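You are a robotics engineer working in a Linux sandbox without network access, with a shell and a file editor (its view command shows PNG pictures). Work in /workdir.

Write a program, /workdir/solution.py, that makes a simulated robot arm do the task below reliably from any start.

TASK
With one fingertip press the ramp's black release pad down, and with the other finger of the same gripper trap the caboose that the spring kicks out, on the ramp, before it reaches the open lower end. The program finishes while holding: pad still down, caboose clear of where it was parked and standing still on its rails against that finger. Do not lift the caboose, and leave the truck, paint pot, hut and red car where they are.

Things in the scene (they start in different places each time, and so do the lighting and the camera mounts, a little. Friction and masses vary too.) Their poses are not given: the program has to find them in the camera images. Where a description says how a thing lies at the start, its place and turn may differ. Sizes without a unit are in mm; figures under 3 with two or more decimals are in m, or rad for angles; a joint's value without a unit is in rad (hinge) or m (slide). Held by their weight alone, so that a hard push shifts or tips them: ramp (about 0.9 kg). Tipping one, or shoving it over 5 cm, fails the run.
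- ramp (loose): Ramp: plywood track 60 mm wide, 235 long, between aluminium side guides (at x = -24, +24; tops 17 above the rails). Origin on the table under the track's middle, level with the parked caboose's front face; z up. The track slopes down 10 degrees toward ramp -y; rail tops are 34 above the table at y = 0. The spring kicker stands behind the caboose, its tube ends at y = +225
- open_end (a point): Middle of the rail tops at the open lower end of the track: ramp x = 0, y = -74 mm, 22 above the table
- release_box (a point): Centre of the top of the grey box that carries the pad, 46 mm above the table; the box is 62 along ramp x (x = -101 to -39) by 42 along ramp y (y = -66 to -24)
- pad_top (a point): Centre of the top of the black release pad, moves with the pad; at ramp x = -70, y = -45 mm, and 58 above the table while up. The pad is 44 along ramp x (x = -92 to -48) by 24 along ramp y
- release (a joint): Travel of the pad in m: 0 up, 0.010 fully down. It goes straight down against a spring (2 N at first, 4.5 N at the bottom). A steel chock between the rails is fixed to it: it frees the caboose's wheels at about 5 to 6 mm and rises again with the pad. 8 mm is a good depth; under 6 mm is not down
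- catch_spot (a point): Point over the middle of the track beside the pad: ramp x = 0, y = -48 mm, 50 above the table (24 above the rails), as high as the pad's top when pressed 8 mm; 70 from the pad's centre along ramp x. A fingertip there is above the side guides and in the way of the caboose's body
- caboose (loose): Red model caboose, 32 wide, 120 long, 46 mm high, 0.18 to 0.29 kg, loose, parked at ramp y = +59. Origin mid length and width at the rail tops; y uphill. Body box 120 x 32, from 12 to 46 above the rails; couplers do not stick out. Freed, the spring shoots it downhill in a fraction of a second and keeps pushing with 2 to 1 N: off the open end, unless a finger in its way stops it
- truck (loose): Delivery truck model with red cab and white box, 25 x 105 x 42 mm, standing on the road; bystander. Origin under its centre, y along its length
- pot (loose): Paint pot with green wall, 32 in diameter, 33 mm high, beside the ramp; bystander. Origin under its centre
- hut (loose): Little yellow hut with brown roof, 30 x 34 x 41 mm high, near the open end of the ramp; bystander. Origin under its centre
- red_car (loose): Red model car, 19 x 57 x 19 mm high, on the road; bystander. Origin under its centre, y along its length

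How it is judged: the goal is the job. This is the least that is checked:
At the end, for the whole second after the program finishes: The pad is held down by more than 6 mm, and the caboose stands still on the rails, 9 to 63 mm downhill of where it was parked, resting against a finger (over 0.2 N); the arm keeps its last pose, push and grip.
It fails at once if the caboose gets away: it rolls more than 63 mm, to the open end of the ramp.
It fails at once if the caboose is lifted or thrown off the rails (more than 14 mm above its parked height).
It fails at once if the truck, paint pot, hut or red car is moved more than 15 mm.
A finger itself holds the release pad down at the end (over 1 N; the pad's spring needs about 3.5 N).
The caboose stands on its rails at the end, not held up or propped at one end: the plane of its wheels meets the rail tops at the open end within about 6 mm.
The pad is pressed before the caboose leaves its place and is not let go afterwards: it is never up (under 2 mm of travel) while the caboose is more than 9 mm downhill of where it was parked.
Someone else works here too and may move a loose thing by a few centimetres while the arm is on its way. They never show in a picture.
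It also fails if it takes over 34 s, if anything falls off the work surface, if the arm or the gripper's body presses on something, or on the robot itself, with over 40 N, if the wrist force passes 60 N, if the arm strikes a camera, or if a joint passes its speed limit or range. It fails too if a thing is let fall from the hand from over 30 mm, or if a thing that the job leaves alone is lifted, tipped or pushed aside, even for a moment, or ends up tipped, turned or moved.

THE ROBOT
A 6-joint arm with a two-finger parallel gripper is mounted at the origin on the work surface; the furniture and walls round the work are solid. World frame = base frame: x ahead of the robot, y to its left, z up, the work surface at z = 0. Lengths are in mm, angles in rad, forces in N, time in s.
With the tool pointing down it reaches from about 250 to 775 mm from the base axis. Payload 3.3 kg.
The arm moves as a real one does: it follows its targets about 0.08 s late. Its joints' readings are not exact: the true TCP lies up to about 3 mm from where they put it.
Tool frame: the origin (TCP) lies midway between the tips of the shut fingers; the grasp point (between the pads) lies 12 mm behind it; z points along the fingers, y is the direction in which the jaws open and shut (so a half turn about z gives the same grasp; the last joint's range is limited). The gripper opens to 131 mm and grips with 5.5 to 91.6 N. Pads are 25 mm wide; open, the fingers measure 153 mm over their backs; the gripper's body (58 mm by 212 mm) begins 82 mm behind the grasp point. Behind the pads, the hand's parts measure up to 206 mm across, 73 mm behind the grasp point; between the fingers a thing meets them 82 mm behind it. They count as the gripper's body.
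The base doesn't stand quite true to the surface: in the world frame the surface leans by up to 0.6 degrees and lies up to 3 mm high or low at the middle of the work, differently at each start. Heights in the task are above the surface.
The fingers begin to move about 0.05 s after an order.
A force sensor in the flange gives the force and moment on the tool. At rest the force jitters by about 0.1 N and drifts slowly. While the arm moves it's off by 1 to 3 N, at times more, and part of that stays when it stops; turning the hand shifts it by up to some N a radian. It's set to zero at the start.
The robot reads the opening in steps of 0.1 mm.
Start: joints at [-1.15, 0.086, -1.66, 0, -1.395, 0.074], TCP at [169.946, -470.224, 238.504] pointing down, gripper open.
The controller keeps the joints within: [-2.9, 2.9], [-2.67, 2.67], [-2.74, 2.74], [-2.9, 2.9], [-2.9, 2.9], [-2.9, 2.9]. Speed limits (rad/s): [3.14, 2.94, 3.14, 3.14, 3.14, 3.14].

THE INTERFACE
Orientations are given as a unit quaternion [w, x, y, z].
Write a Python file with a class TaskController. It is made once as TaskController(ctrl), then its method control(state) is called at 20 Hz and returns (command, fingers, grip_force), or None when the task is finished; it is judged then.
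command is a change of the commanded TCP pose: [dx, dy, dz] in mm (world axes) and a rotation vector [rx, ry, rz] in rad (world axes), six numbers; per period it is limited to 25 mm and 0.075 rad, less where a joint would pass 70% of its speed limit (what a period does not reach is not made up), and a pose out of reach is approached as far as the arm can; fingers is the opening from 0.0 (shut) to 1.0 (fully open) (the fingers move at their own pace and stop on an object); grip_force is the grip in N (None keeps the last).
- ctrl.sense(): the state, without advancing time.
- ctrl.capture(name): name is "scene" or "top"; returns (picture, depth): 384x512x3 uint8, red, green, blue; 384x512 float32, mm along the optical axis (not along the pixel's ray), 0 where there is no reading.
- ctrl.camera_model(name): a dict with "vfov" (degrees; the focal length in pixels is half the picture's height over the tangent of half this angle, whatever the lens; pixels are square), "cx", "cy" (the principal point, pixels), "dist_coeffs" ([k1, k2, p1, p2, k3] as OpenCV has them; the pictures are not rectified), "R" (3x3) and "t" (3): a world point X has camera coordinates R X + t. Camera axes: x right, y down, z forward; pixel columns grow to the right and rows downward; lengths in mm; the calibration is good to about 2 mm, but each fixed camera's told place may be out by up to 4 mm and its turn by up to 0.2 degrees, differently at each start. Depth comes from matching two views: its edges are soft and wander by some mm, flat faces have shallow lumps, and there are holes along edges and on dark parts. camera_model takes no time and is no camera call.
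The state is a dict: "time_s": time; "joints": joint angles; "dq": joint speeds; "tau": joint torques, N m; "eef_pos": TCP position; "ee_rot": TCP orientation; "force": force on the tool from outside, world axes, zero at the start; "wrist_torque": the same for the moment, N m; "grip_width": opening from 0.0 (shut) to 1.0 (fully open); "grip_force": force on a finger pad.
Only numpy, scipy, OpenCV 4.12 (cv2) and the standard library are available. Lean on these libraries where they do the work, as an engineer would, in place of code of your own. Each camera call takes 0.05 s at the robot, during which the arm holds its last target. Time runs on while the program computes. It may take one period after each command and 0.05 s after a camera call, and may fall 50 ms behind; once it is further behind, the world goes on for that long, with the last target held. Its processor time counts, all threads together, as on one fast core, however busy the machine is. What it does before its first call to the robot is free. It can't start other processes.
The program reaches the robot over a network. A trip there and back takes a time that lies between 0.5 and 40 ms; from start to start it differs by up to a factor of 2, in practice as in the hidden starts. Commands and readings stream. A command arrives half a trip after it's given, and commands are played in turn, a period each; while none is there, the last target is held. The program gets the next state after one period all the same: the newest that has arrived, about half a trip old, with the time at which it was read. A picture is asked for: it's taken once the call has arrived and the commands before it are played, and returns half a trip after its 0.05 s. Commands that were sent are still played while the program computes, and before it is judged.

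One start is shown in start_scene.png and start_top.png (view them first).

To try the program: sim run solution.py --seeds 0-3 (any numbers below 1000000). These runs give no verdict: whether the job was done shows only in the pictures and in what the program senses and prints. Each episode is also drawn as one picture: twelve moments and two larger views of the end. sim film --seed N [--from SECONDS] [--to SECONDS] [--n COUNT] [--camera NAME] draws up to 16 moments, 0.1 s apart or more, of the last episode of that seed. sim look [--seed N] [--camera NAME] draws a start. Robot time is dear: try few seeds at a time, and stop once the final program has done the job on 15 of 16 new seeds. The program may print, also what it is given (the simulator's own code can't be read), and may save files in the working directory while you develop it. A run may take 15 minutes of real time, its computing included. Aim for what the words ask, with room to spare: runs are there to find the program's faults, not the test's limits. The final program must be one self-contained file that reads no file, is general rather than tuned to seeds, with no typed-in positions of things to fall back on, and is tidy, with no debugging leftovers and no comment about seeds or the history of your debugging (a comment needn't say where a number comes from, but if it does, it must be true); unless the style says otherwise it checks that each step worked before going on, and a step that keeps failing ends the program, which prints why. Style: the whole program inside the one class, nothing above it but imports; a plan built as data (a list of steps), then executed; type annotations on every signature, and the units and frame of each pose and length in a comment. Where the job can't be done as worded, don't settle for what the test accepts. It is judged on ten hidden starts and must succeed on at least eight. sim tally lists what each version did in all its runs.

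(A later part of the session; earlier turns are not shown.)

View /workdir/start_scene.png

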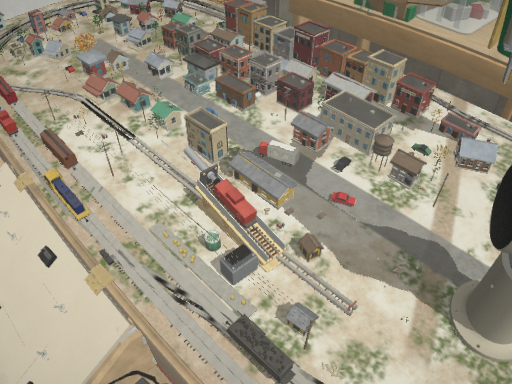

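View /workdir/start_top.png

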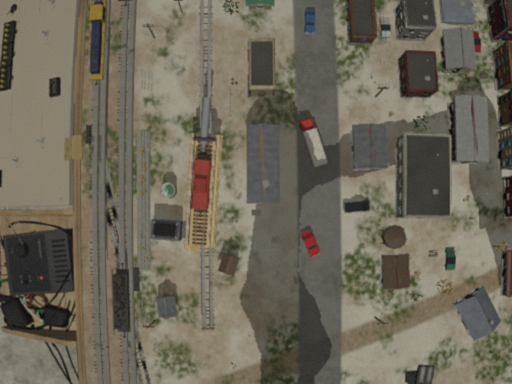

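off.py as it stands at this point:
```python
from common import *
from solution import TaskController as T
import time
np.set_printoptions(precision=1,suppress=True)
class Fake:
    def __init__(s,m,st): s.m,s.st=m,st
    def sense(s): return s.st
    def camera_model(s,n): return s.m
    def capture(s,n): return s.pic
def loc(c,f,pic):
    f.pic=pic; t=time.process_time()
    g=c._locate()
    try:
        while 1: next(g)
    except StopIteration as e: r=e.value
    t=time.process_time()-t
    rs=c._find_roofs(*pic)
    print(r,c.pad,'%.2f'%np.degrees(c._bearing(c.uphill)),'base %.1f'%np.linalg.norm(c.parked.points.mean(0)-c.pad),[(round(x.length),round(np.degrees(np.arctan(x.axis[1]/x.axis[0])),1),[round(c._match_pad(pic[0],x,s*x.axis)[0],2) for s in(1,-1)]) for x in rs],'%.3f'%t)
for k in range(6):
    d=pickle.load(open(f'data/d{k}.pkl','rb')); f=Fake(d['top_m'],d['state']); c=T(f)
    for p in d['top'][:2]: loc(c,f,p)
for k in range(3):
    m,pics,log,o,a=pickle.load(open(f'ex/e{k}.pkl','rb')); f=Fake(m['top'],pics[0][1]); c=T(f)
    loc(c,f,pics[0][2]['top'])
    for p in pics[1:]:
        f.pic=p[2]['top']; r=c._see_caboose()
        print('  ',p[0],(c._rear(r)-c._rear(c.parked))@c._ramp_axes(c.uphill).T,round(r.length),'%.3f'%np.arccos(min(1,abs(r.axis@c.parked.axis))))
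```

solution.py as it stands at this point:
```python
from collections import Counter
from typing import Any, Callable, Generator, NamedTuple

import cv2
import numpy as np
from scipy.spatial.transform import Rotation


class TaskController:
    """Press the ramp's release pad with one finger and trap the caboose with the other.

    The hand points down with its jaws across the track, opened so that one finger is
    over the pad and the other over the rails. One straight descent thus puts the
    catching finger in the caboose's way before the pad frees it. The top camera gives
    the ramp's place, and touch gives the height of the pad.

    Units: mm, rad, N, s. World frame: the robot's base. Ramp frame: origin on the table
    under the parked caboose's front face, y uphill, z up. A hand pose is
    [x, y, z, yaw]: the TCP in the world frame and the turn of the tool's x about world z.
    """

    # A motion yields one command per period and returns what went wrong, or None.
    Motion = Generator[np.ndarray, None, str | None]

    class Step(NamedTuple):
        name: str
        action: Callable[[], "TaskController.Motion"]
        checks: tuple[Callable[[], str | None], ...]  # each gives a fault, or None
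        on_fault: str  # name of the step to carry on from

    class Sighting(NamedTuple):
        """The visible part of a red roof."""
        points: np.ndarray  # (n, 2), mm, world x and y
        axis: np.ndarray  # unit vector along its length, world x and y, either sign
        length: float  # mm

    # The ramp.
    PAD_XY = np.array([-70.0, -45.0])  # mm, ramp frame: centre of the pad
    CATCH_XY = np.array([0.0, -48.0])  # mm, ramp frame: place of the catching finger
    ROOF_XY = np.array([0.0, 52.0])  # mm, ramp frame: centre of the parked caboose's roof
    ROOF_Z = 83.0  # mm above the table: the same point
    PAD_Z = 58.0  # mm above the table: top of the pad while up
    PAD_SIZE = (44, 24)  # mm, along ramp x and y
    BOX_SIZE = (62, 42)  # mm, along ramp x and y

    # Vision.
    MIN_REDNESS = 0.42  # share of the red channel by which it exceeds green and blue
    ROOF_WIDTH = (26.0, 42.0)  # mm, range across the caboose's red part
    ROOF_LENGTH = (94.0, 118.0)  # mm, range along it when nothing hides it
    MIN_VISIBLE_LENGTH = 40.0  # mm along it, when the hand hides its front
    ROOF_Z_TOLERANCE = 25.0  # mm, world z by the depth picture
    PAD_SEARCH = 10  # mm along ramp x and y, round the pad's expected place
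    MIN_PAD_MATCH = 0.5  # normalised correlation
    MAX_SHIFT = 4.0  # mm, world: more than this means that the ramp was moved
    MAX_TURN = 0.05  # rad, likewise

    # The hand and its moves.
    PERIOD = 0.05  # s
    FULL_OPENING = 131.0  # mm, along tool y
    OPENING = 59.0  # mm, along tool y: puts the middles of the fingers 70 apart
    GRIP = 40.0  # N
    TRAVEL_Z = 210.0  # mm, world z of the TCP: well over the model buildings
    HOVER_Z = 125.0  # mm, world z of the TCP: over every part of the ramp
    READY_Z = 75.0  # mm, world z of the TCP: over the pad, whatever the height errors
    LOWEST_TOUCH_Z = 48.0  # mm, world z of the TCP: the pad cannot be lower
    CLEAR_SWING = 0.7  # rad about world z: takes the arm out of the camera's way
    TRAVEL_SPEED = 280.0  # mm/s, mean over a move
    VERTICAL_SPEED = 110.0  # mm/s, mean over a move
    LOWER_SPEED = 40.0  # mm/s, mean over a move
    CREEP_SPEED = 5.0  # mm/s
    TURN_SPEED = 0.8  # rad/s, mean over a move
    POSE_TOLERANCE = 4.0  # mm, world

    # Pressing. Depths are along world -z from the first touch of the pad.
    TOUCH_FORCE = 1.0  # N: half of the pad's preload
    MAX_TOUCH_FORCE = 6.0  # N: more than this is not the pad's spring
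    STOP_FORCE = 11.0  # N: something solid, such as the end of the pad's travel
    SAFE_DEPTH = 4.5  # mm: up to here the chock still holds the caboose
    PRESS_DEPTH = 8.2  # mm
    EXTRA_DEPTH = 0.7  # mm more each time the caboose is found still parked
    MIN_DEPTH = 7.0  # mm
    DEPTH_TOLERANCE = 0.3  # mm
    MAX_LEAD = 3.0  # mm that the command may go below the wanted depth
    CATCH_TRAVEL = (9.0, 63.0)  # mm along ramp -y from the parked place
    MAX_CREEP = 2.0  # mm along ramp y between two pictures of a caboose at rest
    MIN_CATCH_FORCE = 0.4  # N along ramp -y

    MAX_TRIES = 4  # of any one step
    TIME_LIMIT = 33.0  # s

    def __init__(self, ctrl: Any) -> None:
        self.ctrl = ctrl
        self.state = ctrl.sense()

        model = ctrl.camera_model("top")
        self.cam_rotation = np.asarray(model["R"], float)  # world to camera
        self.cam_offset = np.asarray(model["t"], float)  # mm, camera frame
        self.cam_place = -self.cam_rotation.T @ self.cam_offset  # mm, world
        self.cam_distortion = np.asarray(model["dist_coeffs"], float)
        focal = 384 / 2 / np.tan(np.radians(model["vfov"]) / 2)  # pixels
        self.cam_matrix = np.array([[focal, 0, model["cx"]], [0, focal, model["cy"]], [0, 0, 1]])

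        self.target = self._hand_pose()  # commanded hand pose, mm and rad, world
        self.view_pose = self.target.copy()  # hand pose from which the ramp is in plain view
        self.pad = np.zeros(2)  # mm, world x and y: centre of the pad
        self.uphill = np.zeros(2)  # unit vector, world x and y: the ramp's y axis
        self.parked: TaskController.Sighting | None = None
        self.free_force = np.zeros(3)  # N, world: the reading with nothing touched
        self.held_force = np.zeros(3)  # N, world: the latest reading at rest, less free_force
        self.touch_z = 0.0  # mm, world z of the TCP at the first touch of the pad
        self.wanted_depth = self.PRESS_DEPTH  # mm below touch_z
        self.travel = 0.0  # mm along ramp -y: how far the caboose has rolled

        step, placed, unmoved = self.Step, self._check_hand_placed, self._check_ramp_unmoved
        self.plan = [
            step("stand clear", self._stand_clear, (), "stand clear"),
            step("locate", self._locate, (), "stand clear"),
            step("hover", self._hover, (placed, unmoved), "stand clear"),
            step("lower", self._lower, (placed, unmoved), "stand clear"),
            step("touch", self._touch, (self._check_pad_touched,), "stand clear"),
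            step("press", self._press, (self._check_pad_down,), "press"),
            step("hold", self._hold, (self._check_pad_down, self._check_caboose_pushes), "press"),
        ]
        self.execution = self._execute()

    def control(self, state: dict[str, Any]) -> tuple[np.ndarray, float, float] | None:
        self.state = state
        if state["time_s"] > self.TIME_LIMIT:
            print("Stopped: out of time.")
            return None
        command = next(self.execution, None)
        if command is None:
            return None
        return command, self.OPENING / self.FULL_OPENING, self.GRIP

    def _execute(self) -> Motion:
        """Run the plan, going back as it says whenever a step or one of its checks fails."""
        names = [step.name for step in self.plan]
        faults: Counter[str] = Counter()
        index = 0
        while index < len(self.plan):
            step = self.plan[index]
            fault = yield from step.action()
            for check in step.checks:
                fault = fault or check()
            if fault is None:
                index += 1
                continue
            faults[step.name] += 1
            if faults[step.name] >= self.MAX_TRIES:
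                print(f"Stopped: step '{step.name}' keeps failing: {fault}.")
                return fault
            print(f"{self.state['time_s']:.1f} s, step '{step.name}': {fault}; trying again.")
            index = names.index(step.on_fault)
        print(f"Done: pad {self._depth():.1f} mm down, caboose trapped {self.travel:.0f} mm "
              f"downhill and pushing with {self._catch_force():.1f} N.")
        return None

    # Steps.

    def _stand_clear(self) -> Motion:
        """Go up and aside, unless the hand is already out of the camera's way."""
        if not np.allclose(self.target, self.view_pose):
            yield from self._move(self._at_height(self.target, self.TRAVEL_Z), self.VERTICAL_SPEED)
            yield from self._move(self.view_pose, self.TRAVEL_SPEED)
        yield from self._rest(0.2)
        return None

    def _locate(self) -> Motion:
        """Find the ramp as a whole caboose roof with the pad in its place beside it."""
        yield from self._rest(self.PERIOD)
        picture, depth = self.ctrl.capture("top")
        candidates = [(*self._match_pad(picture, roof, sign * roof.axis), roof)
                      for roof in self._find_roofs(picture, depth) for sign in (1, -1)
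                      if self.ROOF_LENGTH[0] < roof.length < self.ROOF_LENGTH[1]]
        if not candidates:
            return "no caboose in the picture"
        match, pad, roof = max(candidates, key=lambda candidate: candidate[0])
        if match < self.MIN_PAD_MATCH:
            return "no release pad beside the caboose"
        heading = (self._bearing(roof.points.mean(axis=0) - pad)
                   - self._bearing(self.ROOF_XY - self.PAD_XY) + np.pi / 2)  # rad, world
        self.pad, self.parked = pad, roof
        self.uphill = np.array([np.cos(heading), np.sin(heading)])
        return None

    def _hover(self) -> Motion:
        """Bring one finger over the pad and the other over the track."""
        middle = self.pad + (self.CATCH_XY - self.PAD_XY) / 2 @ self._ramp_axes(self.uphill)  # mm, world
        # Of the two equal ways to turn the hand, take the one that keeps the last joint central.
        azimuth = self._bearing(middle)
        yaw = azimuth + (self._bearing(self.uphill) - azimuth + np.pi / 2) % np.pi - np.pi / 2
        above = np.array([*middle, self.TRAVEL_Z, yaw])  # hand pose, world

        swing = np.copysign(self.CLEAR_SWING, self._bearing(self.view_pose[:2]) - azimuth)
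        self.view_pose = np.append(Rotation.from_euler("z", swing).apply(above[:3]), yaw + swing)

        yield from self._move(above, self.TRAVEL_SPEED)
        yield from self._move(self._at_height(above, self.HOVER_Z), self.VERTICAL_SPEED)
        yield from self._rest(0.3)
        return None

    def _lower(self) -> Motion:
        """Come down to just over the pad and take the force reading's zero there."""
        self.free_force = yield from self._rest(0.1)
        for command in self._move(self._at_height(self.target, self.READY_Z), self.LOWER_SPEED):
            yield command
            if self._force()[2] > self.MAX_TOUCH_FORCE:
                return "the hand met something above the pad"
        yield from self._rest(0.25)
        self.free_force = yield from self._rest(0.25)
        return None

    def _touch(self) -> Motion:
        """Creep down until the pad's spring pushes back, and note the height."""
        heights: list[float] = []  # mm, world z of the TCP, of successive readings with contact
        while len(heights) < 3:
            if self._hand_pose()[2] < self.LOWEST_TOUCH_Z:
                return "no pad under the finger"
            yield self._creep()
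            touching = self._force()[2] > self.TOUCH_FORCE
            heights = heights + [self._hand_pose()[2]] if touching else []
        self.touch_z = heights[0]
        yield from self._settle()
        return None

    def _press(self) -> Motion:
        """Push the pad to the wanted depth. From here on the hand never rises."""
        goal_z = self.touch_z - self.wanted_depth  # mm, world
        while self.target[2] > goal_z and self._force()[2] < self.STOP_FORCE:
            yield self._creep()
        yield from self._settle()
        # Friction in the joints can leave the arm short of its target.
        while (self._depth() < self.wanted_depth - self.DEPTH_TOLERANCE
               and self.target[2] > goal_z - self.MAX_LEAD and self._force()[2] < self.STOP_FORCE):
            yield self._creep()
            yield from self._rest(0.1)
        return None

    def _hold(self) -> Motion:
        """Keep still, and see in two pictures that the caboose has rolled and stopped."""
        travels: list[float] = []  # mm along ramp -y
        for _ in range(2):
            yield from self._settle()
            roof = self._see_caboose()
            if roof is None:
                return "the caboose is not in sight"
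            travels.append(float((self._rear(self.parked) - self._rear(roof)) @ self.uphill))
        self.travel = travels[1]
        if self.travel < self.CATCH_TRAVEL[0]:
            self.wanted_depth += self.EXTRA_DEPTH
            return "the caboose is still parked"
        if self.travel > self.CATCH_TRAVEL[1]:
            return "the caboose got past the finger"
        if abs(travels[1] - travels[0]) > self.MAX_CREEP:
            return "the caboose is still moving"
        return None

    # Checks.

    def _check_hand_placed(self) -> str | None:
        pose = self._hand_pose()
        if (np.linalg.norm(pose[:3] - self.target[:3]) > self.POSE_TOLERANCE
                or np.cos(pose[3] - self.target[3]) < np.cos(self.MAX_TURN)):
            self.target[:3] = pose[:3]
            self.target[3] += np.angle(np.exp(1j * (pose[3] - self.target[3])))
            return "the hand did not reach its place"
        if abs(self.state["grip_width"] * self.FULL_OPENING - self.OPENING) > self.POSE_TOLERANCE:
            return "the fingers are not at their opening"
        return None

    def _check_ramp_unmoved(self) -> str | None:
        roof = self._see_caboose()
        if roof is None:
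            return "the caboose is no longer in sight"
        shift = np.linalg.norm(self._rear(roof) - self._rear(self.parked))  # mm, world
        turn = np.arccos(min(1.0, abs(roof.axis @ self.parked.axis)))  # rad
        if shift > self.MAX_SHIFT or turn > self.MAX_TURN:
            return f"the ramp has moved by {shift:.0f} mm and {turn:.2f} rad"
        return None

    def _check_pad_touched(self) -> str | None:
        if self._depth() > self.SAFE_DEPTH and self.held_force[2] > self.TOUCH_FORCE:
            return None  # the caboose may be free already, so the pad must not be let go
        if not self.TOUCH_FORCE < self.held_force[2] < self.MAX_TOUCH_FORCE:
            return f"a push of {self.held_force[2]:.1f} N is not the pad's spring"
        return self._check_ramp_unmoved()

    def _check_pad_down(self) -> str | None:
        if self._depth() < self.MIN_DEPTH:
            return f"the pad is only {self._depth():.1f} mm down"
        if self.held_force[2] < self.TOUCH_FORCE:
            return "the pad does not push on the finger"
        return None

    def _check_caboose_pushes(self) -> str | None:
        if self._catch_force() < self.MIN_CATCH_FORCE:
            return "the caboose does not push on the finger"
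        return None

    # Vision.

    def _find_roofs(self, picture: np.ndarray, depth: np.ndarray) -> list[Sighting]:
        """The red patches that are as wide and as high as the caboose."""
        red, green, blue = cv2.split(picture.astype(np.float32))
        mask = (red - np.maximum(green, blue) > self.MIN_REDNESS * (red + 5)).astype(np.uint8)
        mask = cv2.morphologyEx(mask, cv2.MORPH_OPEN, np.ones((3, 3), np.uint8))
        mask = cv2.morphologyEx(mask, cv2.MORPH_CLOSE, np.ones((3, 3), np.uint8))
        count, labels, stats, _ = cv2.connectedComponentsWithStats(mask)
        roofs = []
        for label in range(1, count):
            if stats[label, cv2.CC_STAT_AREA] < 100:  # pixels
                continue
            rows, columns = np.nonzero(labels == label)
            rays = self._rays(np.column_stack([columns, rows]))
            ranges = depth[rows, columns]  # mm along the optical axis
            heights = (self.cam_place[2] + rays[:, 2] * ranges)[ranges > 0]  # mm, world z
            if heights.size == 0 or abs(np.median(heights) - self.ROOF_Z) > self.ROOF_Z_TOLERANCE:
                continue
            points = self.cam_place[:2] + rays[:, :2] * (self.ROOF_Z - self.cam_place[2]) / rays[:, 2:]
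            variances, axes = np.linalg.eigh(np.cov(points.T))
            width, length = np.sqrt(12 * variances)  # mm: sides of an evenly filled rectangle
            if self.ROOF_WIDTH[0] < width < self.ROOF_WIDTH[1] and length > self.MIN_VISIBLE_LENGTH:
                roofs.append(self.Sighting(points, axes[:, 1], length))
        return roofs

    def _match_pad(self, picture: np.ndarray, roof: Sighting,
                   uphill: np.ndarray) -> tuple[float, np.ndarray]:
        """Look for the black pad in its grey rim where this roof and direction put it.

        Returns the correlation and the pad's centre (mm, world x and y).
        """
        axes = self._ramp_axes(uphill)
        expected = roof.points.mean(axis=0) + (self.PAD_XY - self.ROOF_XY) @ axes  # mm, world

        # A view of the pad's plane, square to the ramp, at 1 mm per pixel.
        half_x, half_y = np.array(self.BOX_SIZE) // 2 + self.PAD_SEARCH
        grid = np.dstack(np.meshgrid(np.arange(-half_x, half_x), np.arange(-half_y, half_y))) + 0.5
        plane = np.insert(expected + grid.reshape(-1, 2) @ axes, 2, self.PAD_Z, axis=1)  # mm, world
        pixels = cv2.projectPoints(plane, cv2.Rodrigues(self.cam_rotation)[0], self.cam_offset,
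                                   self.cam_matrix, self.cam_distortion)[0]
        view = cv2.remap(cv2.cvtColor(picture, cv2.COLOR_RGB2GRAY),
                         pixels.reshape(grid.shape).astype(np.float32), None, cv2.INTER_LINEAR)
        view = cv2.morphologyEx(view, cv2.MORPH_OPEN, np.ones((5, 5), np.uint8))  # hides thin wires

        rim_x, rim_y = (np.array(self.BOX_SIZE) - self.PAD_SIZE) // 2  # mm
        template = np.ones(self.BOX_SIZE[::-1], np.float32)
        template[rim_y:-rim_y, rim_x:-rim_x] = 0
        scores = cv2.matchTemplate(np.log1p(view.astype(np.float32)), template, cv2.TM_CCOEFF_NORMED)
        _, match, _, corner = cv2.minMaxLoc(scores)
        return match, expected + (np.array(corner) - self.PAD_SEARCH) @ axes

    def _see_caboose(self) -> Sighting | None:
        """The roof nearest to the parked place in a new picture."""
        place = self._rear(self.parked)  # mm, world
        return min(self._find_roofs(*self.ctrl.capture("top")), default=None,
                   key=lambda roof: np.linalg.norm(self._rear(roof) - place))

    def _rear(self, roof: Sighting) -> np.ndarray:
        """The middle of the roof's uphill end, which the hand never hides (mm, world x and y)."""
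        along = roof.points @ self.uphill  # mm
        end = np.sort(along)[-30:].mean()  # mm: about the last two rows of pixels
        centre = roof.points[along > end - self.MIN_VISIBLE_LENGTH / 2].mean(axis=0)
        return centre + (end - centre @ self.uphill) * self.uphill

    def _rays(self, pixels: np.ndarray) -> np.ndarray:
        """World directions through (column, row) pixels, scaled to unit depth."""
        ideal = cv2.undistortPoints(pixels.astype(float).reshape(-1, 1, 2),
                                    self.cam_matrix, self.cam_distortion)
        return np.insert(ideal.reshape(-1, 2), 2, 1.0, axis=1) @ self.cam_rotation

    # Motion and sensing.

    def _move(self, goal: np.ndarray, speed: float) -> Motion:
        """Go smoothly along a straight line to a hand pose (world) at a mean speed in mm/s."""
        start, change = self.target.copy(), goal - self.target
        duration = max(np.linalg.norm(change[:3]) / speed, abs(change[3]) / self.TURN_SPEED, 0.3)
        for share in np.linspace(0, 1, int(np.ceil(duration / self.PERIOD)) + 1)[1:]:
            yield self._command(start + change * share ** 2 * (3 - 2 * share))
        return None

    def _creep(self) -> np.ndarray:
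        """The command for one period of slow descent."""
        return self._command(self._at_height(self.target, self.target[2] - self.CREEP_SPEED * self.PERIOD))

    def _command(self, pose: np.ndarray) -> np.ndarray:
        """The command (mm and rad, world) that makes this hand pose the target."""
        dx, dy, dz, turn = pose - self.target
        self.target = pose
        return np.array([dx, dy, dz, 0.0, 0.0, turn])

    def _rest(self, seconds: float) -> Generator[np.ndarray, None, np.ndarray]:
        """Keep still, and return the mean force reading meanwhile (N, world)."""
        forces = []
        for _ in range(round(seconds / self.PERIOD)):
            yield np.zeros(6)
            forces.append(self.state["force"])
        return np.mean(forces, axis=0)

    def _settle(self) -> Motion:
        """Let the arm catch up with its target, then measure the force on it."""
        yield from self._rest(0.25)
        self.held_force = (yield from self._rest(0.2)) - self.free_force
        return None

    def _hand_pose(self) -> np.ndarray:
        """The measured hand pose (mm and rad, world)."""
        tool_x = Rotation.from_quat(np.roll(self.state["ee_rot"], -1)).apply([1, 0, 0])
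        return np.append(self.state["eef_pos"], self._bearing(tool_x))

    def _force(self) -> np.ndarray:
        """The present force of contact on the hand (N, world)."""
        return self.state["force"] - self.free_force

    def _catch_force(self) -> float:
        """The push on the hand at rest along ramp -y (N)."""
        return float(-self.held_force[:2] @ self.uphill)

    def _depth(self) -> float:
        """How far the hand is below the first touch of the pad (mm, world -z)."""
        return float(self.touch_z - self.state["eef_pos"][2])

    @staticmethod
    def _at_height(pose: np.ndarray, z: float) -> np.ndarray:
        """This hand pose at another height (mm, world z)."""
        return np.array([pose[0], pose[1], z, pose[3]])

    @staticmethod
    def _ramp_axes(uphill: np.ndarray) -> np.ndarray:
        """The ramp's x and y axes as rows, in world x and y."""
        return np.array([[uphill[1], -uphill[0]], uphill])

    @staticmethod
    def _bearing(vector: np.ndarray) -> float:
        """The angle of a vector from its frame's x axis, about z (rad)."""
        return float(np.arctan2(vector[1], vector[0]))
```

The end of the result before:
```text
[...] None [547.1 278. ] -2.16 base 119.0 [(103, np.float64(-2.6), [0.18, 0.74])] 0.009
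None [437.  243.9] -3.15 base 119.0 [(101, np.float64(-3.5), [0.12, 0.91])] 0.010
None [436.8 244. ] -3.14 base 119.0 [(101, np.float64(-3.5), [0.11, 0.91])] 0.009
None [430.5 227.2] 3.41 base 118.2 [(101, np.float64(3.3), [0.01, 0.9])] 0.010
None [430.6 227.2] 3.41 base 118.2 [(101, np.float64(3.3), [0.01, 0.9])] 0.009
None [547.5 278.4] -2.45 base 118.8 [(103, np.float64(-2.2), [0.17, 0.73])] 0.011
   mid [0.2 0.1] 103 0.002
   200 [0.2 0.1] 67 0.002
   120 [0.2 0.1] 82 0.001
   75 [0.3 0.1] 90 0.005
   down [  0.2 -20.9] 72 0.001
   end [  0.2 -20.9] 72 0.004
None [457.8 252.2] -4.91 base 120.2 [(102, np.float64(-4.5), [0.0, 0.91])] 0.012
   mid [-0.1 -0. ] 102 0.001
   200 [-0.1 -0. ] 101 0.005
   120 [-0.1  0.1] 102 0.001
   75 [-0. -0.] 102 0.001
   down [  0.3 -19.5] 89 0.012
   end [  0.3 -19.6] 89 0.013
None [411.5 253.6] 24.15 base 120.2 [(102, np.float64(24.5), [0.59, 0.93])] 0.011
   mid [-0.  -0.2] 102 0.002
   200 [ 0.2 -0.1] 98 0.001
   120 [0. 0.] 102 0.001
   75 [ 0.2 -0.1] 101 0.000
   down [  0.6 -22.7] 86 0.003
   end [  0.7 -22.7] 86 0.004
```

```bash
cd /workdir; python3 - <<'E'
s=open('solution.py').read()
s=s.replace("""        middle = self.pad + (self.CATCH_XY - self.PAD_XY) / 2 @ self._ramp_axes(self.uphill)  # mm, world
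""","""        middle = self.pad + (self.HAND_XY - self.PAD_XY) @ self._ramp_axes(self.uphill)  # mm, world
""").replace("""    CATCH_XY = np.array([0.0, -48.0])  # mm, ramp frame: place of the catching finger
""","""    HAND_XY = np.array([-35.0, -48.0])  # mm, ramp frame: the TCP, one finger on the catch spot
""")
open('solution.py','w').write(s)
E
sim run solution.py --seeds 10-13
```

```text
seed 10: ran (14.89 s)
  peaks (forces smoothed over 0.04 s; joint_speed as a share of its limit): {'wrist_N': 8.16, 'joint_speed': 0.38}
  printed:
    Done: pad 8.3 mm down, caboose trapped 25 mm downhill and pushing with 2.9 N.
seed 11: ran (15.97 s)
  peaks (forces smoothed over 0.04 s; joint_speed as a share of its limit): {'wrist_N': 8.27, 'joint_speed': 0.37}
  printed:
    Done: pad 8.4 mm down, caboose trapped 32 mm downhill and pushing with 2.8 N.
seed 12: ran (15.17 s)
  peaks (forces smoothed over 0.04 s; joint_speed as a share of its limit): {'wrist_N': 7.69, 'joint_speed': 0.36}
  printed:
    Done: pad 8.2 mm down, caboose trapped 25 mm downhill and pushing with 3.3 N.
seed 13: ran (15.14 s)
  peaks (forces smoothed over 0.04 s; joint_speed as a share of its limit): {'wrist_N': 8.48, 'joint_speed': 0.35}
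  printed:
    Done: pad 8.4 mm down, caboose trapped 25 mm downhill and pushing with 4.0 N.
seed 10 drawn, picture: /workdir/pics/film_13_10.png
seed 11 drawn, picture: /workdir/pics/film_13_11.png
seed 12 drawn, picture: /workdir/pics/film_13_12.png
seed 13 drawn, picture: /workdir/pics/film_13_13.png
4 run
```

View /workdir/pics/film_13_11.png

View /workdir/pics/film_13_13.png

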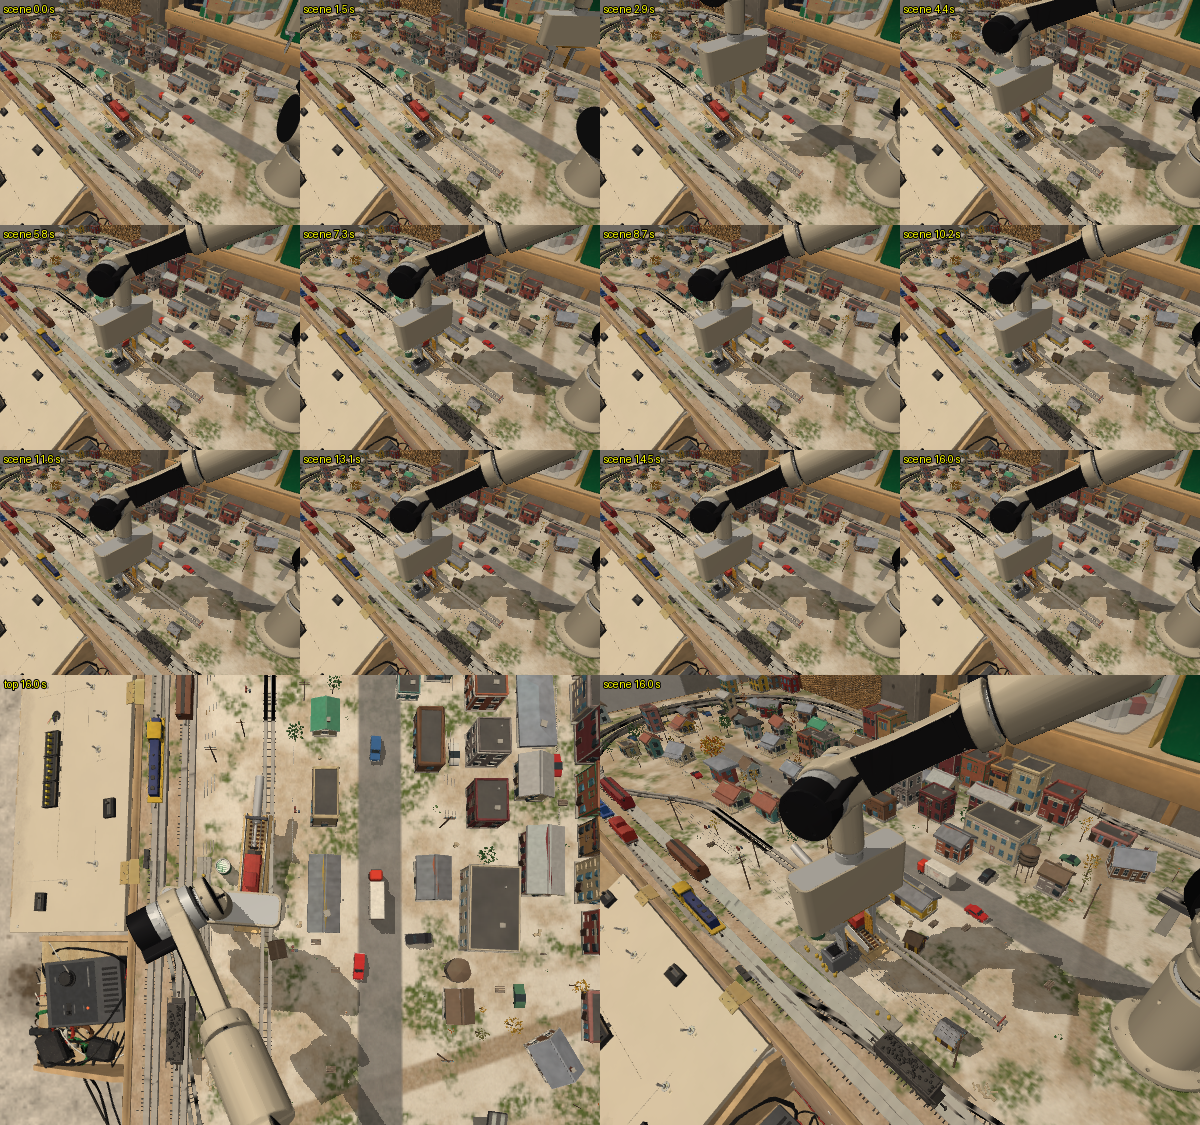

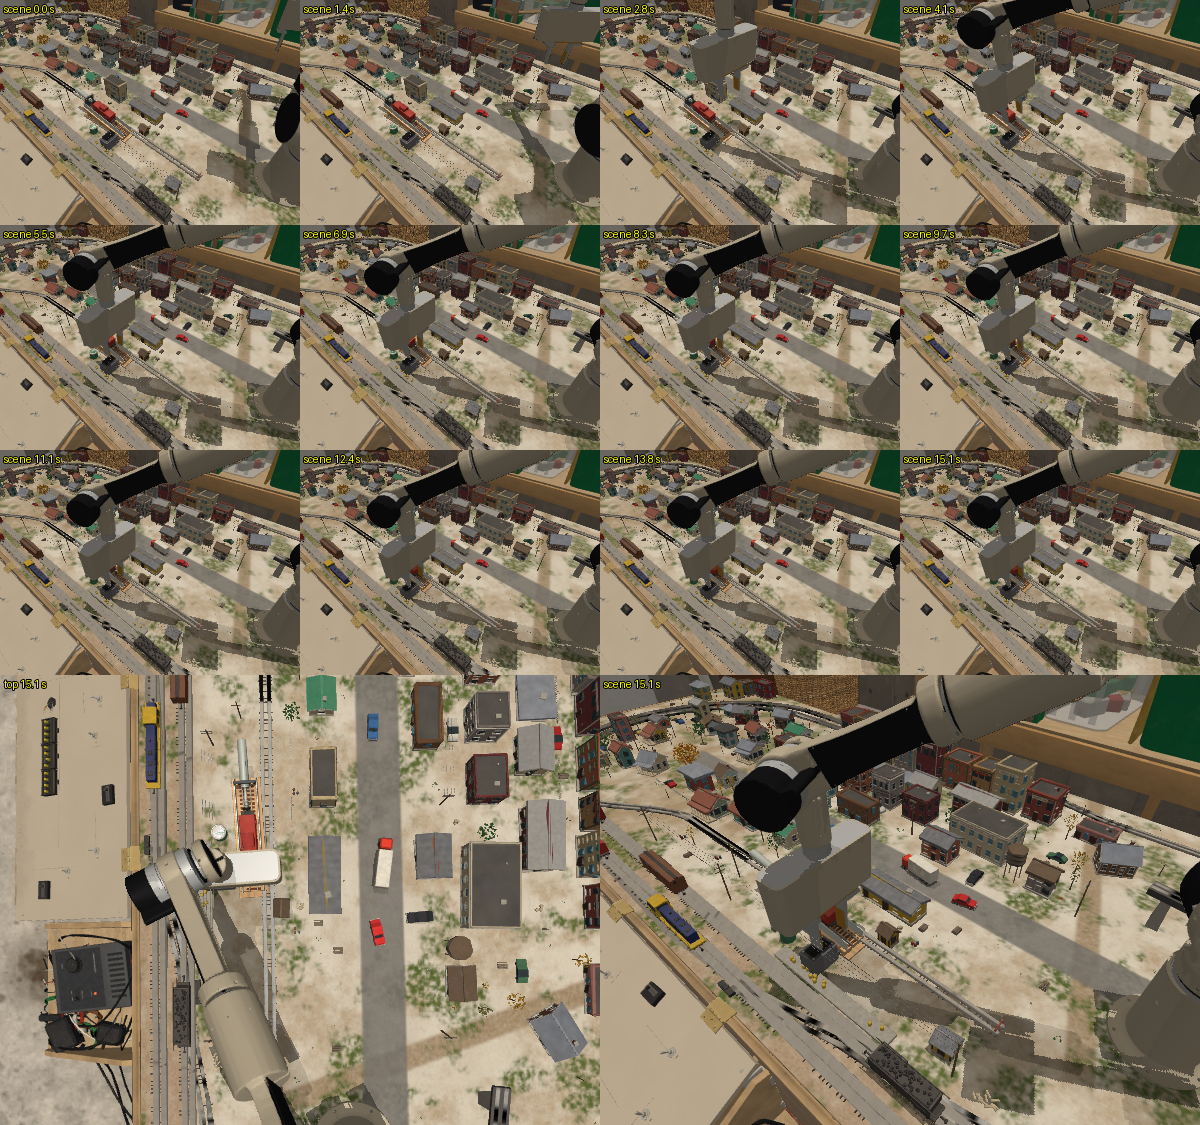

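```bash
cd /workdir; cp solution.py inj.py; cat >> inj.py <<'E'

Base=TaskController
class TaskController(Base):
    n=0; k=0
    def _locate(s):
        r=yield from Base._locate(s); s.n+=1
        print('loc',s.state['time_s'],s.pad,s.uphill,s.state['joints'].round(2))
        if s.n==1:
            d=np.array([25.,-20]); s.pad=s.pad+d; s.parked=s.parked._replace(points=s.parked.points+d)
        return r
    def _check_pad_touched(s):
        s.k+=1
        print('touched',s.touch_z,s._depth(),s.held_force)
        return 'injected' if s.k==1 else Base._check_pad_touched(s)
    def _touch(s):
        s.L=[]; r=yield from Base._touch(s); print('fz',np.round(s.L,1).tolist()); return r
    def _press(s):
        s.L=[]; r=yield from Base._press(s); print('fz',np.round(s.L,1).tolist(),s._depth(),s.held_force); return r
    def _creep(s):
        s.L.append(s._force()[2]); return Base._creep(s)
E
sim run inj.py --seeds 20-21
```

```text
seed 20: ran (31.56 s)
  peaks (forces smoothed over 0.04 s; joint_speed as a share of its limit): {'wrist_N': 8.04, 'joint_speed': 0.41}
  printed:
    loc 0.2333 [395.04594056 250.51955877] [0.98198476 0.18896014] [-1.15  0.09 -1.66  0.   -1.4   0.07]
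    4.0 s, step 'hover': the ramp has moved by 32 mm and 0.00 rad; trying again.
    loc 6.2583 [395.73630579 251.90776415] [0.98468395 0.17434886] [-0.19  0.01 -1.79  0.   -1.33  0.32]
    fz [0.0, 0.2, -0.1, 0.2, 0.1, 0.2, 0.0, -0.1, 0.2, 0.2, 0.6, 0.1, 0.7, 0.4, 0.3, 0.1, 0.5, 0.6, 0.2, 0.4, 0.5, 0.1, 0.3, 0.1, -0.1, 0.3, 0.2, 0.2, 0.4, -0.0, 0.5, 0.0, 0.4, 0.3, -0.2, 0.1, -0.2, -0.1, -0.0, -0.2, -0.1, 0.0, 0.0, -0.1, 0.1, 0.2, -0.2, 0.2, 0.2, -0.1, -0.2, 0.5, 0.1, -0.1, 0.5, 0.4, 0.2, 0.1, 0.4, 0.5, 0.4, 0.3, 0.2, -0.1, -0.1, 0.2, -0.0, -0.3, -0.2, -0.2, -0.1, -0.0, 0.2, 0.1, 0.3, 0.4, 0.1, 0.3, 1.4, 1.9]
    touched 56.490528105324145 1.047158542950669 [-0.69053409 -0.21153615  2.19879712]
    15.2 s, step 'touch': injected; trying again.
    loc 18.0167 [396.02522553 252.61600942] [0.98562087 0.16897188] [-0.12 -0.02 -1.83  0.   -1.33  0.4 ]
    fz [-0.1, -0.3, -0.0, 0.2, 0.3, -0.0, -0.2, -0.1, -0.0, -0.2, -0.2, -0.1, -0.2, -0.2, -0.5, -0.5, -0.4, -0.1, -0.3, -0.4, -0.4, -0.3, -0.3, -0.5, -0.1, -0.2, -0.3, -0.7, -0.5, -0.2, -0.5, -0.3, -0.5, -0.4, -0.6, -0.3, -0.3, -0.4, -0.1, -0.4, -0.4, -0.6, -0.5, -0.4, -0.1, -0.6, -0.2, -0.3, -0.2, -0.1, -0.2, -0.1, -0.1, -0.4, -0.3, -0.3, -0.3, -0.1, -0.2, -0.6, -0.2, -0.4, -0.1, -0.2, -0.3, -0.2, -0.6, -0.3, -0.2, -0.2, -0.3, 0.1, -0.3, -0.0, -0.3, -0.3, -0.2, 0.4, 1.4, 1.4]
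    touched 56.49669081573841 1.0548461529903719 [-0.12305712 -0.45964069  1.71784323]
    fz [1.8, 2.0, 1.8, 2.0, 2.0, 1.8, 2.0, 2.0, 2.0, 2.3, 2.6, 2.4, 2.3, 2.5, 2.5, 2.7, 2.5, 2.6, 2.7, 1.1, 2.5, 4.2, 5.3, 6.2, 6.4, 6.7, 6.1, 6.9, 6.6, 6.8] 8.285508640897774 [-1.64665207 -1.67764025  6.79076571]
    Done: pad 8.4 mm down, caboose trapped 27 mm downhill and pushing with 2.3 N.
seed 21: ran (31.9 s)
  peaks (forces smoothed over 0.04 s; joint_speed as a share of its limit): {'wrist_N': 7.04, 'joint_speed': 0.36}
  printed:
    loc 0.2333 [501.36208453 277.50950472] [ 0.99889679 -0.04695959] [-1.15  0.09 -1.66  0.   -1.4   0.07]
    4.2 s, step 'hover': the ramp has moved by 32 mm and 0.05 rad; trying again.
    loc 6.7833 [501.39316787 277.59846045] [ 0.9988315  -0.04832841] [-0.23  0.27 -1.51  0.   -1.36  0.51]
    fz [0.1, -0.1, -0.1, -0.3, -0.3, -0.2, 0.2, 0.4, -0.2, 0.2, -0.0, 0.3, 0.1, -0.2, -0.1, 0.1, 0.1, -0.1, -0.4, -0.0, 0.1, 0.1, -0.1, 0.0, -0.2, -0.1, 0.0, 0.3, 0.1, 0.3, -0.1, 0.0, 0.4, 0.1, 0.1, -0.1, -0.3, -0.5, 0.0, -0.2, -0.4, 0.1, -0.0, -0.2, -0.2, -0.6, -0.3, -0.3, -0.0, -0.1, -0.0, -0.2, -0.0, 0.3, 0.2, 0.3, 0.0, -0.3, -0.1, -0.3, -0.0, 0.1, -0.2, -0.2, -0.1, -0.4, -0.1, 0.2, 1.3, 1.6]
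    touched 58.999685113199014 1.0401567341230447 [-0.4325404  -0.26871025  1.51790444]
    15.5 s, step 'touch': injected; trying again.
    loc 18.5083 [501.91346672 278.23815554] [ 0.99845981 -0.05547975] [-0.18  0.23 -1.56  0.   -1.35  0.57]
    fz [-0.0, -0.1, 0.1, -0.2, -0.3, -0.3, 0.1, -0.1, 0.0, -0.2, -0.4, -0.6, -0.3, -0.3, -0.0, -0.1, -0.5, 0.0, -0.3, -0.2, -0.2, -0.4, -0.4, -0.3, -0.5, -0.5, -0.6, -0.6, -0.4, -0.3, -0.3, -0.2, -0.8, -0.7, -0.5, -0.0, -0.0, 0.0, -0.6, -0.2, -0.1, -0.3, -0.4, -0.0, -0.7, -0.3, -0.3, -0.1, -0.1, -0.3, -0.2, -0.4, -0.3, -0.5, -0.6, -0.4, -0.5, -0.1, -0.1, -0.1, -0.3, -0.3, -0.3, -0.4, -0.3, -0.3, -0.2, -0.6, 0.7, 1.5, 1.3]
    touched 58.80579754552673 1.121907093002605 [ 0.07633768 -0.28149799  1.53529711]
    fz [1.5, 1.6, 1.5, 1.7, 2.0, 1.6, 1.4, 1.8, 1.3, 1.7, 1.9, 1.8, 2.3, 2.1, 1.7, 2.1, 2.2, 2.3, 2.4, 1.0, 3.0, 4.5, 5.5, 5.4, 5.9, 5.6, 5.4, 5.4, 5.5, 5.6] 8.315840335081319 [-1.66173296 -2.27951332  5.6155371 ]
    Done: pad 8.4 mm down, caboose trapped 24 mm downhill and pushing with 1.5 N.
seed 20 drawn, picture: /workdir/pics/film_15_20.png
seed 21 drawn, picture: /workdir/pics/film_15_21.png
2 run
```

```bash
cd /workdir; python3 - <<'E'
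s=open('solution.py').read()
def rep(a,b):
    global s
    assert s.count(a)==1,a
    s=s.replace(a,b)
rep('''        heights: list[float] = []  # mm, world z of the TCP, of successive readings with contact
        while len(heights) < 3:
''','''        free = deque([self.free_force] * 15, maxlen=15)  # N, world: recent readings without contact
        heights: list[float] = []  # mm, world z of the TCP, of successive readings with contact
        while len(heights) < 3:
''')
rep('''            touching = self._force()[2] > self.TOUCH_FORCE
            heights = heights + [self._hand_pose()[2]] if touching else []
''','''            if self._force()[2] > self.TOUCH_FORCE:
                heights.append(self._hand_pose()[2])
            else:
                heights.clear()
                free.append(self.state["force"])
                self.free_force = np.median(free, axis=0)  # follows the sensor's drift
''')
rep("import Counter","import Counter, deque")
rep("turn = np.arccos(min(1.0, abs(roof.axis @ self.parked.axis)))  # rad","turn = abs(self._slant(roof) - self._slant(self.parked))  # rad")
rep('''    def _rays(self''','''    def _slant(self, roof: Sighting) -> float:
        """The angle of the roof's centre line from ramp y (rad), without its half-hidden front."""
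        across, along = self._ramp_axes(self.uphill) @ roof.points.T  # mm, ramp x and y
        kept = along > along.min() + self.FRONT_MARGIN
        return float(np.arctan(np.polyfit(along[kept], across[kept], 1)[0]))

    def _rays(self''')
rep('''    ROOF_Z_TOLERANCE''' + " =",'''    FRONT_MARGIN = 15.0  # mm along it, where the hand's outline may cut across it
    ROOF_Z_TOLERANCE =''')
open('solution.py','w').write(s)
E
sed -i "s/'%.3f'%np.arccos(min(1,abs(r.axis@c.parked.axis)))/'%.3f'%(c._slant(r)-c._slant(c.parked))/" off.py; python3 off.py | tail -21 && sim run solution.py --seeds 100-103
```

```text
None [547.5 278.4] -2.45 base 118.8 [(103, np.float64(-2.2), [0.17, 0.73])] 0.012
   mid [0.2 0.1] 103 0.002
   200 [0.2 0.1] 67 -0.010
   120 [0.2 0.1] 82 -0.005
   75 [0.3 0.1] 90 0.003
   down [  0.2 -20.9] 72 -0.011
   end [  0.2 -20.9] 72 -0.008
None [457.8 252.2] -4.91 base 120.2 [(102, np.float64(-4.5), [0.0, 0.91])] 0.013
   mid [-0.1 -0. ] 102 0.002
   200 [-0.1 -0. ] 101 0.003
   120 [-0.1  0.1] 102 0.000
   75 [-0. -0.] 102 0.002
   down [  0.3 -19.5] 89 0.012
   end [  0.3 -19.6] 89 0.010
None [411.5 253.6] 24.15 base 120.2 [(102, np.float64(24.5), [0.59, 0.93])] 0.013
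   mid [-0.  -0.2] 102 0.002
   200 [ 0.2 -0.1] 98 0.006
   120 [0. 0.] 102 0.001
   75 [ 0.2 -0.1] 101 0.002
   down [  0.6 -22.7] 86 0.008
   end [  0.7 -22.7] 86 0.007
seed 100: ran (14.97 s)
  peaks (forces smoothed over 0.04 s; joint_speed as a share of its limit): {'wrist_N': 8.1, 'joint_speed': 0.38}
  printed:
    Done: pad 8.3 mm down, caboose trapped 27 mm downhill and pushing with 3.7 N.
seed 101: ran (15.57 s)
  peaks (forces smoothed over 0.04 s; joint_speed as a share of its limit): {'wrist_N': 8.36, 'joint_speed': 0.4}
  printed:
    Done: pad 8.2 mm down, caboose trapped 24 mm downhill and pushing with 2.8 N.
seed 102: ran (15.21 s)
  peaks (forces smoothed over 0.04 s; joint_speed as a share of its limit): {'wrist_N': 8.01, 'joint_speed': 0.4}
  printed:
    Done: pad 8.3 mm down, caboose trapped 22 mm downhill and pushing with 3.8 N.
seed 103: ran (15.52 s)
  peaks (forces smoothed over 0.04 s; joint_speed as a share of its limit): {'wrist_N': 7.49, 'joint_speed': 0.4}
  printed:
    Done: pad 8.2 mm down, caboose trapped 21 mm downhill and pushing with 2.4 N.
seed 100 drawn, picture: /workdir/pics/film_19_100.png
seed 101 drawn, picture: /workdir/pics/film_19_101.png
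seed 102 drawn, picture: /workdir/pics/film_19_102.png
seed 103 drawn, picture: /workdir/pics/film_19_103.png
4 run
```

```bash
cd /workdir; sim run solution.py --seeds 104-109 | grep -v drawn
```

```text
seed 104: ran (14.87 s)
  peaks (forces smoothed over 0.04 s; joint_speed as a share of its limit): {'wrist_N': 7.37, 'joint_speed': 0.39}
  printed:
    Done: pad 8.2 mm down, caboose trapped 31 mm downhill and pushing with 3.5 N.
seed 105: ran (14.38 s)
  peaks (forces smoothed over 0.04 s; joint_speed as a share of its limit): {'wrist_N': 7.1, 'joint_speed': 0.41}
  printed:
    Done: pad 8.4 mm down, caboose trapped 21 mm downhill and pushing with 2.6 N.
seed 106: ran (14.87 s)
  peaks (forces smoothed over 0.04 s; joint_speed as a share of its limit): {'wrist_N': 6.39, 'joint_speed': 0.39}
  printed:
    Done: pad 8.2 mm down, caboose trapped 27 mm downhill and pushing with 1.6 N.
seed 107: ran (14.92 s)
  peaks (forces smoothed over 0.04 s; joint_speed as a share of its limit): {'wrist_N': 8.04, 'joint_speed': 0.41}
  printed:
    Done: pad 8.3 mm down, caboose trapped 25 mm downhill and pushing with 3.6 N.
seed 108: ran (14.55 s)
  peaks (forces smoothed over 0.04 s; joint_speed as a share of its limit): {'wrist_N': 7.76, 'joint_speed': 0.36}
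  printed:
    Done: pad 8.2 mm down, caboose trapped 26 mm downhill and pushing with 3.2 N.
seed 109: ran (14.87 s)
  peaks (forces smoothed over 0.04 s; joint_speed as a share of its limit): {'wrist_N': 7.95, 'joint_speed': 0.44}
  printed:
    Done: pad 8.1 mm down, caboose trapped 28 mm downhill and pushing with 2.3 N.
6 run
```

```bash
cd /workdir; sim run solution.py --seeds 110-115 | grep -v drawn; sim tally; python3 - <<'E'
import cv2,glob,numpy as np
t=[]
for s in range(100,116):
    im=cv2.imread(glob.glob(f'pics/film_*_{s}.png')[0])
    a=cv2.resize(im[850:1010,770:960],None,fx=2.5,fy=2.5,interpolation=cv2.INTER_CUBIC); cv2.putText(a,str(s),(5,25),0,.8,(0,255,255),2); t.append(a)
cv2.imwrite('a.png',np.vstack([np.hstack(t[i:i+4]) for i in range(0,16,4)]))
E
```

View /workdir/a.png

```text
seed 110: ran (15.02 s)
  peaks (forces smoothed over 0.04 s; joint_speed as a share of its limit): {'wrist_N': 7.33, 'joint_speed': 0.39}
  printed:
    Done: pad 8.4 mm down, caboose trapped 32 mm downhill and pushing with 2.9 N.
seed 111: ran (14.67 s)
  peaks (forces smoothed over 0.04 s; joint_speed as a share of its limit): {'wrist_N': 8.47, 'joint_speed': 0.39}
  printed:
    Done: pad 8.4 mm down, caboose trapped 25 mm downhill and pushing with 3.3 N.
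seed 112: ran (15.77 s)
  peaks (forces smoothed over 0.04 s; joint_speed as a share of its limit): {'wrist_N': 6.82, 'joint_speed': 0.4}
  printed:
    Done: pad 8.2 mm down, caboose trapped 25 mm downhill and pushing with 1.6 N.
seed 113: ran (14.42 s)
  peaks (forces smoothed over 0.04 s; joint_speed as a share of its limit): {'wrist_N': 6.98, 'joint_speed': 0.38}
  printed:
    Done: pad 8.4 mm down, caboose trapped 20 mm downhill and pushing with 2.8 N.
seed 114: ran (15.63 s)
  peaks (forces smoothed over 0.04 s; joint_speed as a share of its limit): {'wrist_N': 7.85, 'joint_speed': 0.4}
  printed:
    Done: pad 8.4 mm down, caboose trapped 33 mm downhill and pushing with 2.8 N.
seed 115: ran (15.18 s)
  peaks (forces smoothed over 0.04 s; joint_speed as a share of its limit): {'wrist_N': 7.49, 'joint_speed': 0.42}
  printed:
    Done: pad 8.4 mm down, caboose trapped 26 mm downhill and pushing with 3.1 N.
6 run
version 1, grab.py: 6 runs, on seeds 0-5; peak wrist force 0 N, highest fall 0 mm, largest shift of a thing to be left alone 0 mm
version 2, exp.py: 3 runs, on seeds 0-2; peak wrist force 16 N, highest fall 0 mm, largest shift of a thing to be left alone 0 mm
version 3, solution.py: 4 runs, on seeds 10-13; peak wrist force 8 N, highest fall 0 mm, largest shift of a thing to be left alone 0 mm
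version 4, inj.py: 2 runs, on seeds 20-21; peak wrist force 8 N, highest fall 0 mm, largest shift of a thing to be left alone 0 mm
version 5, solution.py as it stands: 16 runs, on seeds 100-115; peak wrist force 8 N, highest fall 0 mm, largest shift of a thing to be left alone 0 mm
```

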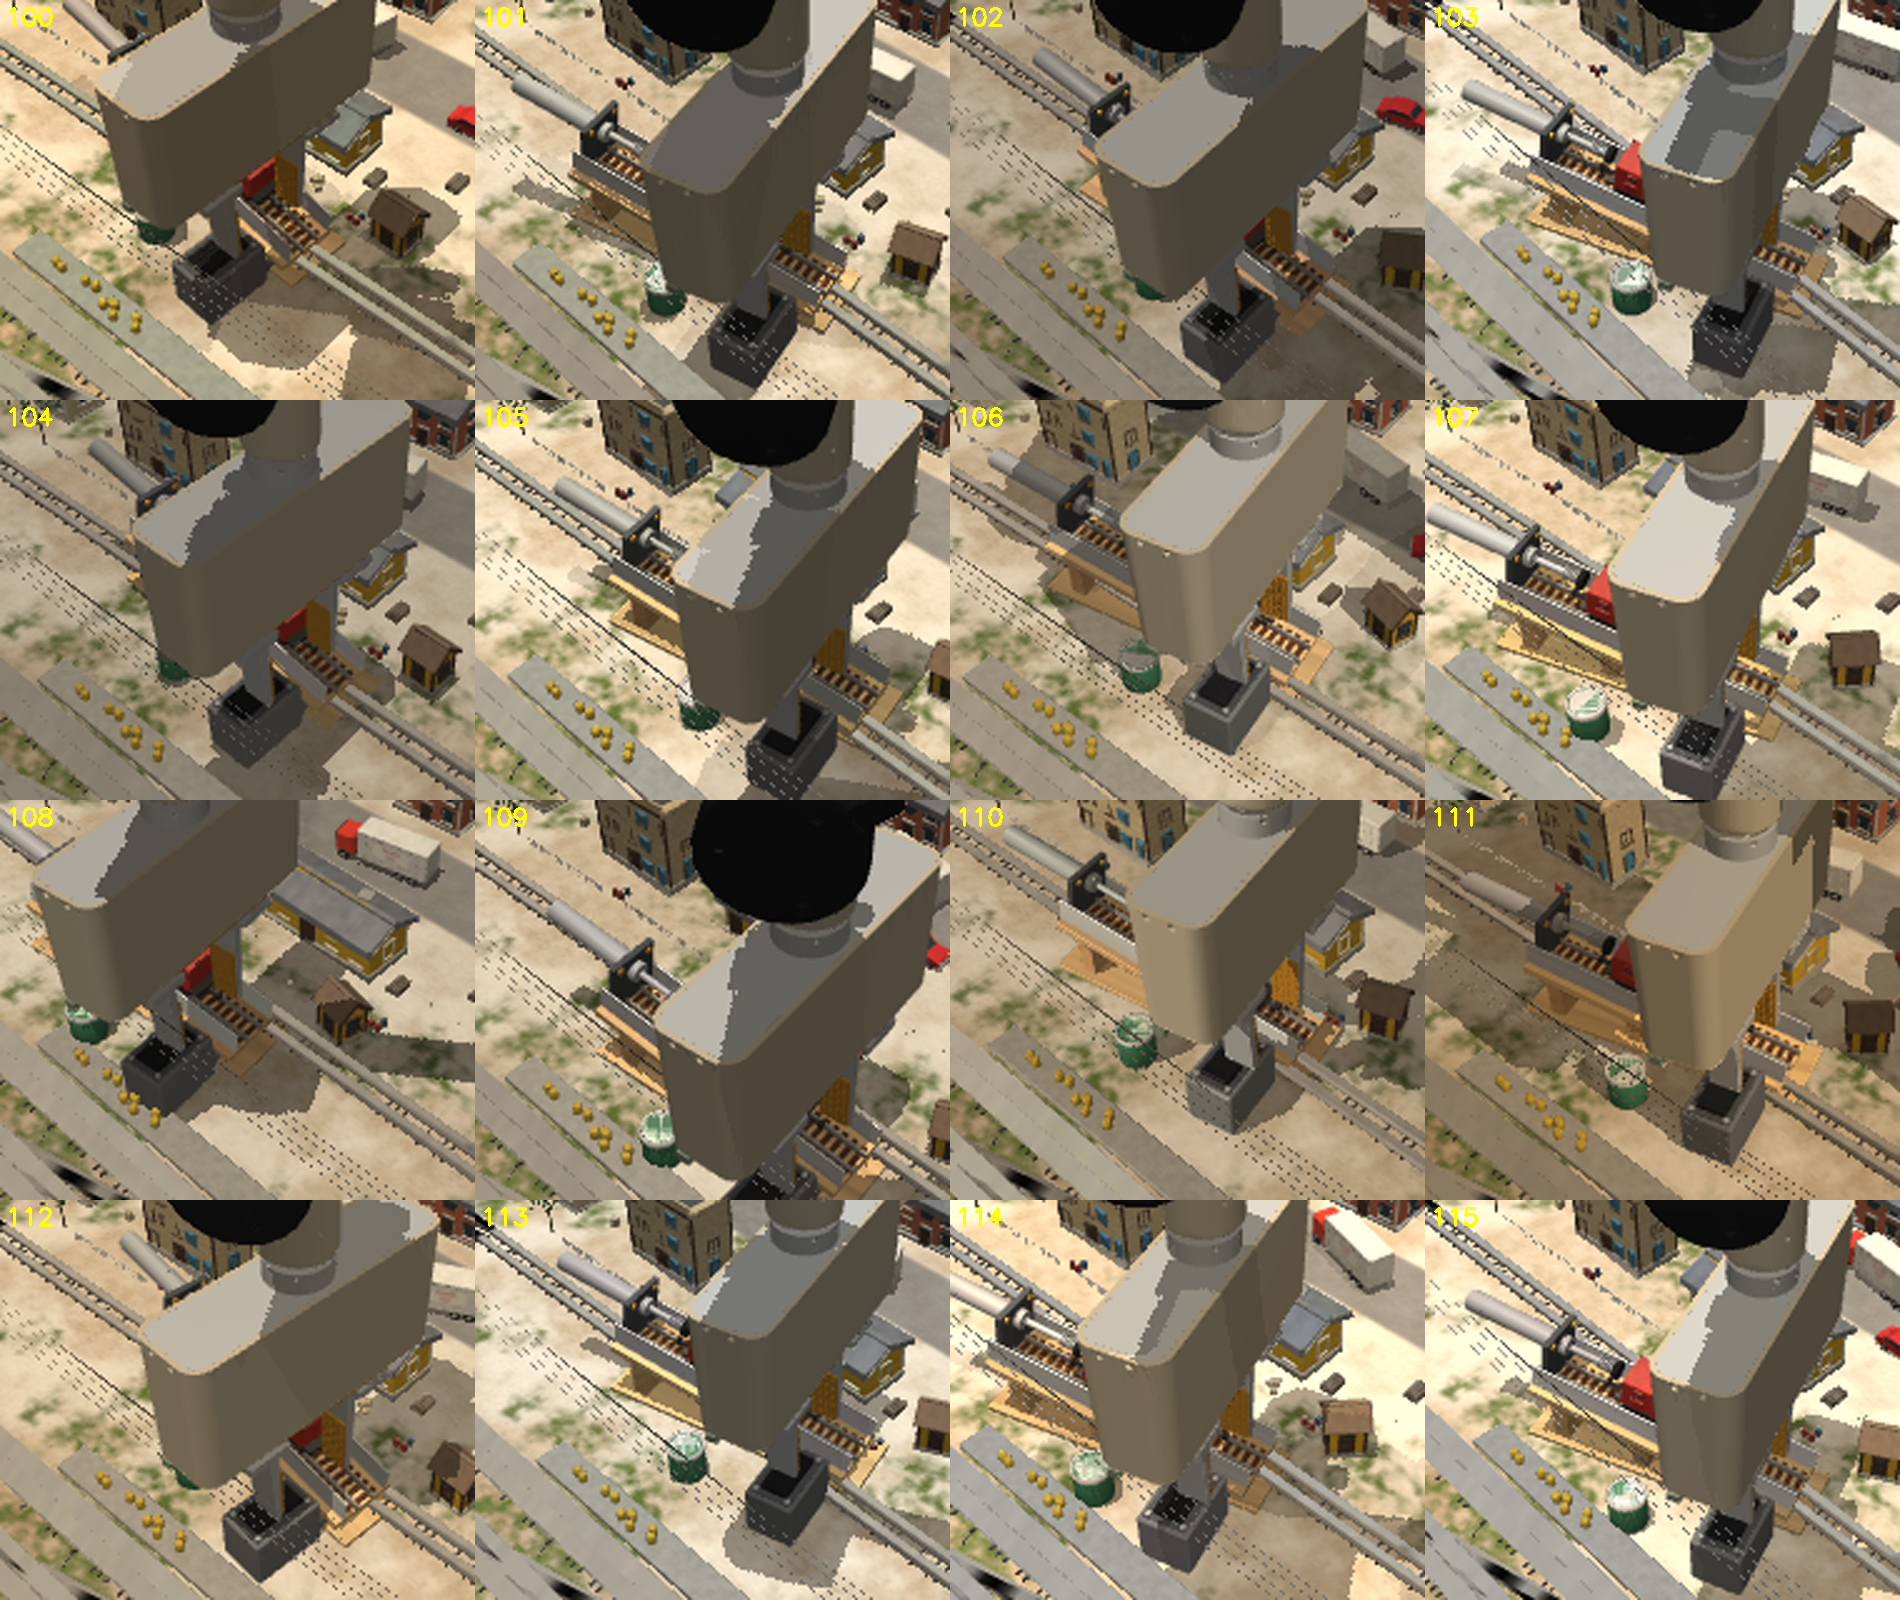

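```bash
cd /workdir; rm -rf data ex a.png b.png v.py v2.py v3.py off.py inj.py exp.py grab.py common.py __pycache__; ls; sim tally | tail -1
```

```text
pics
solution.py
start_scene.png
start_top.png
version 5, solution.py as it stands: 16 runs, on seeds 100-115; peak wrist force 8 N, highest fall 0 mm, largest shift of a thing to be left alone 0 mm
```

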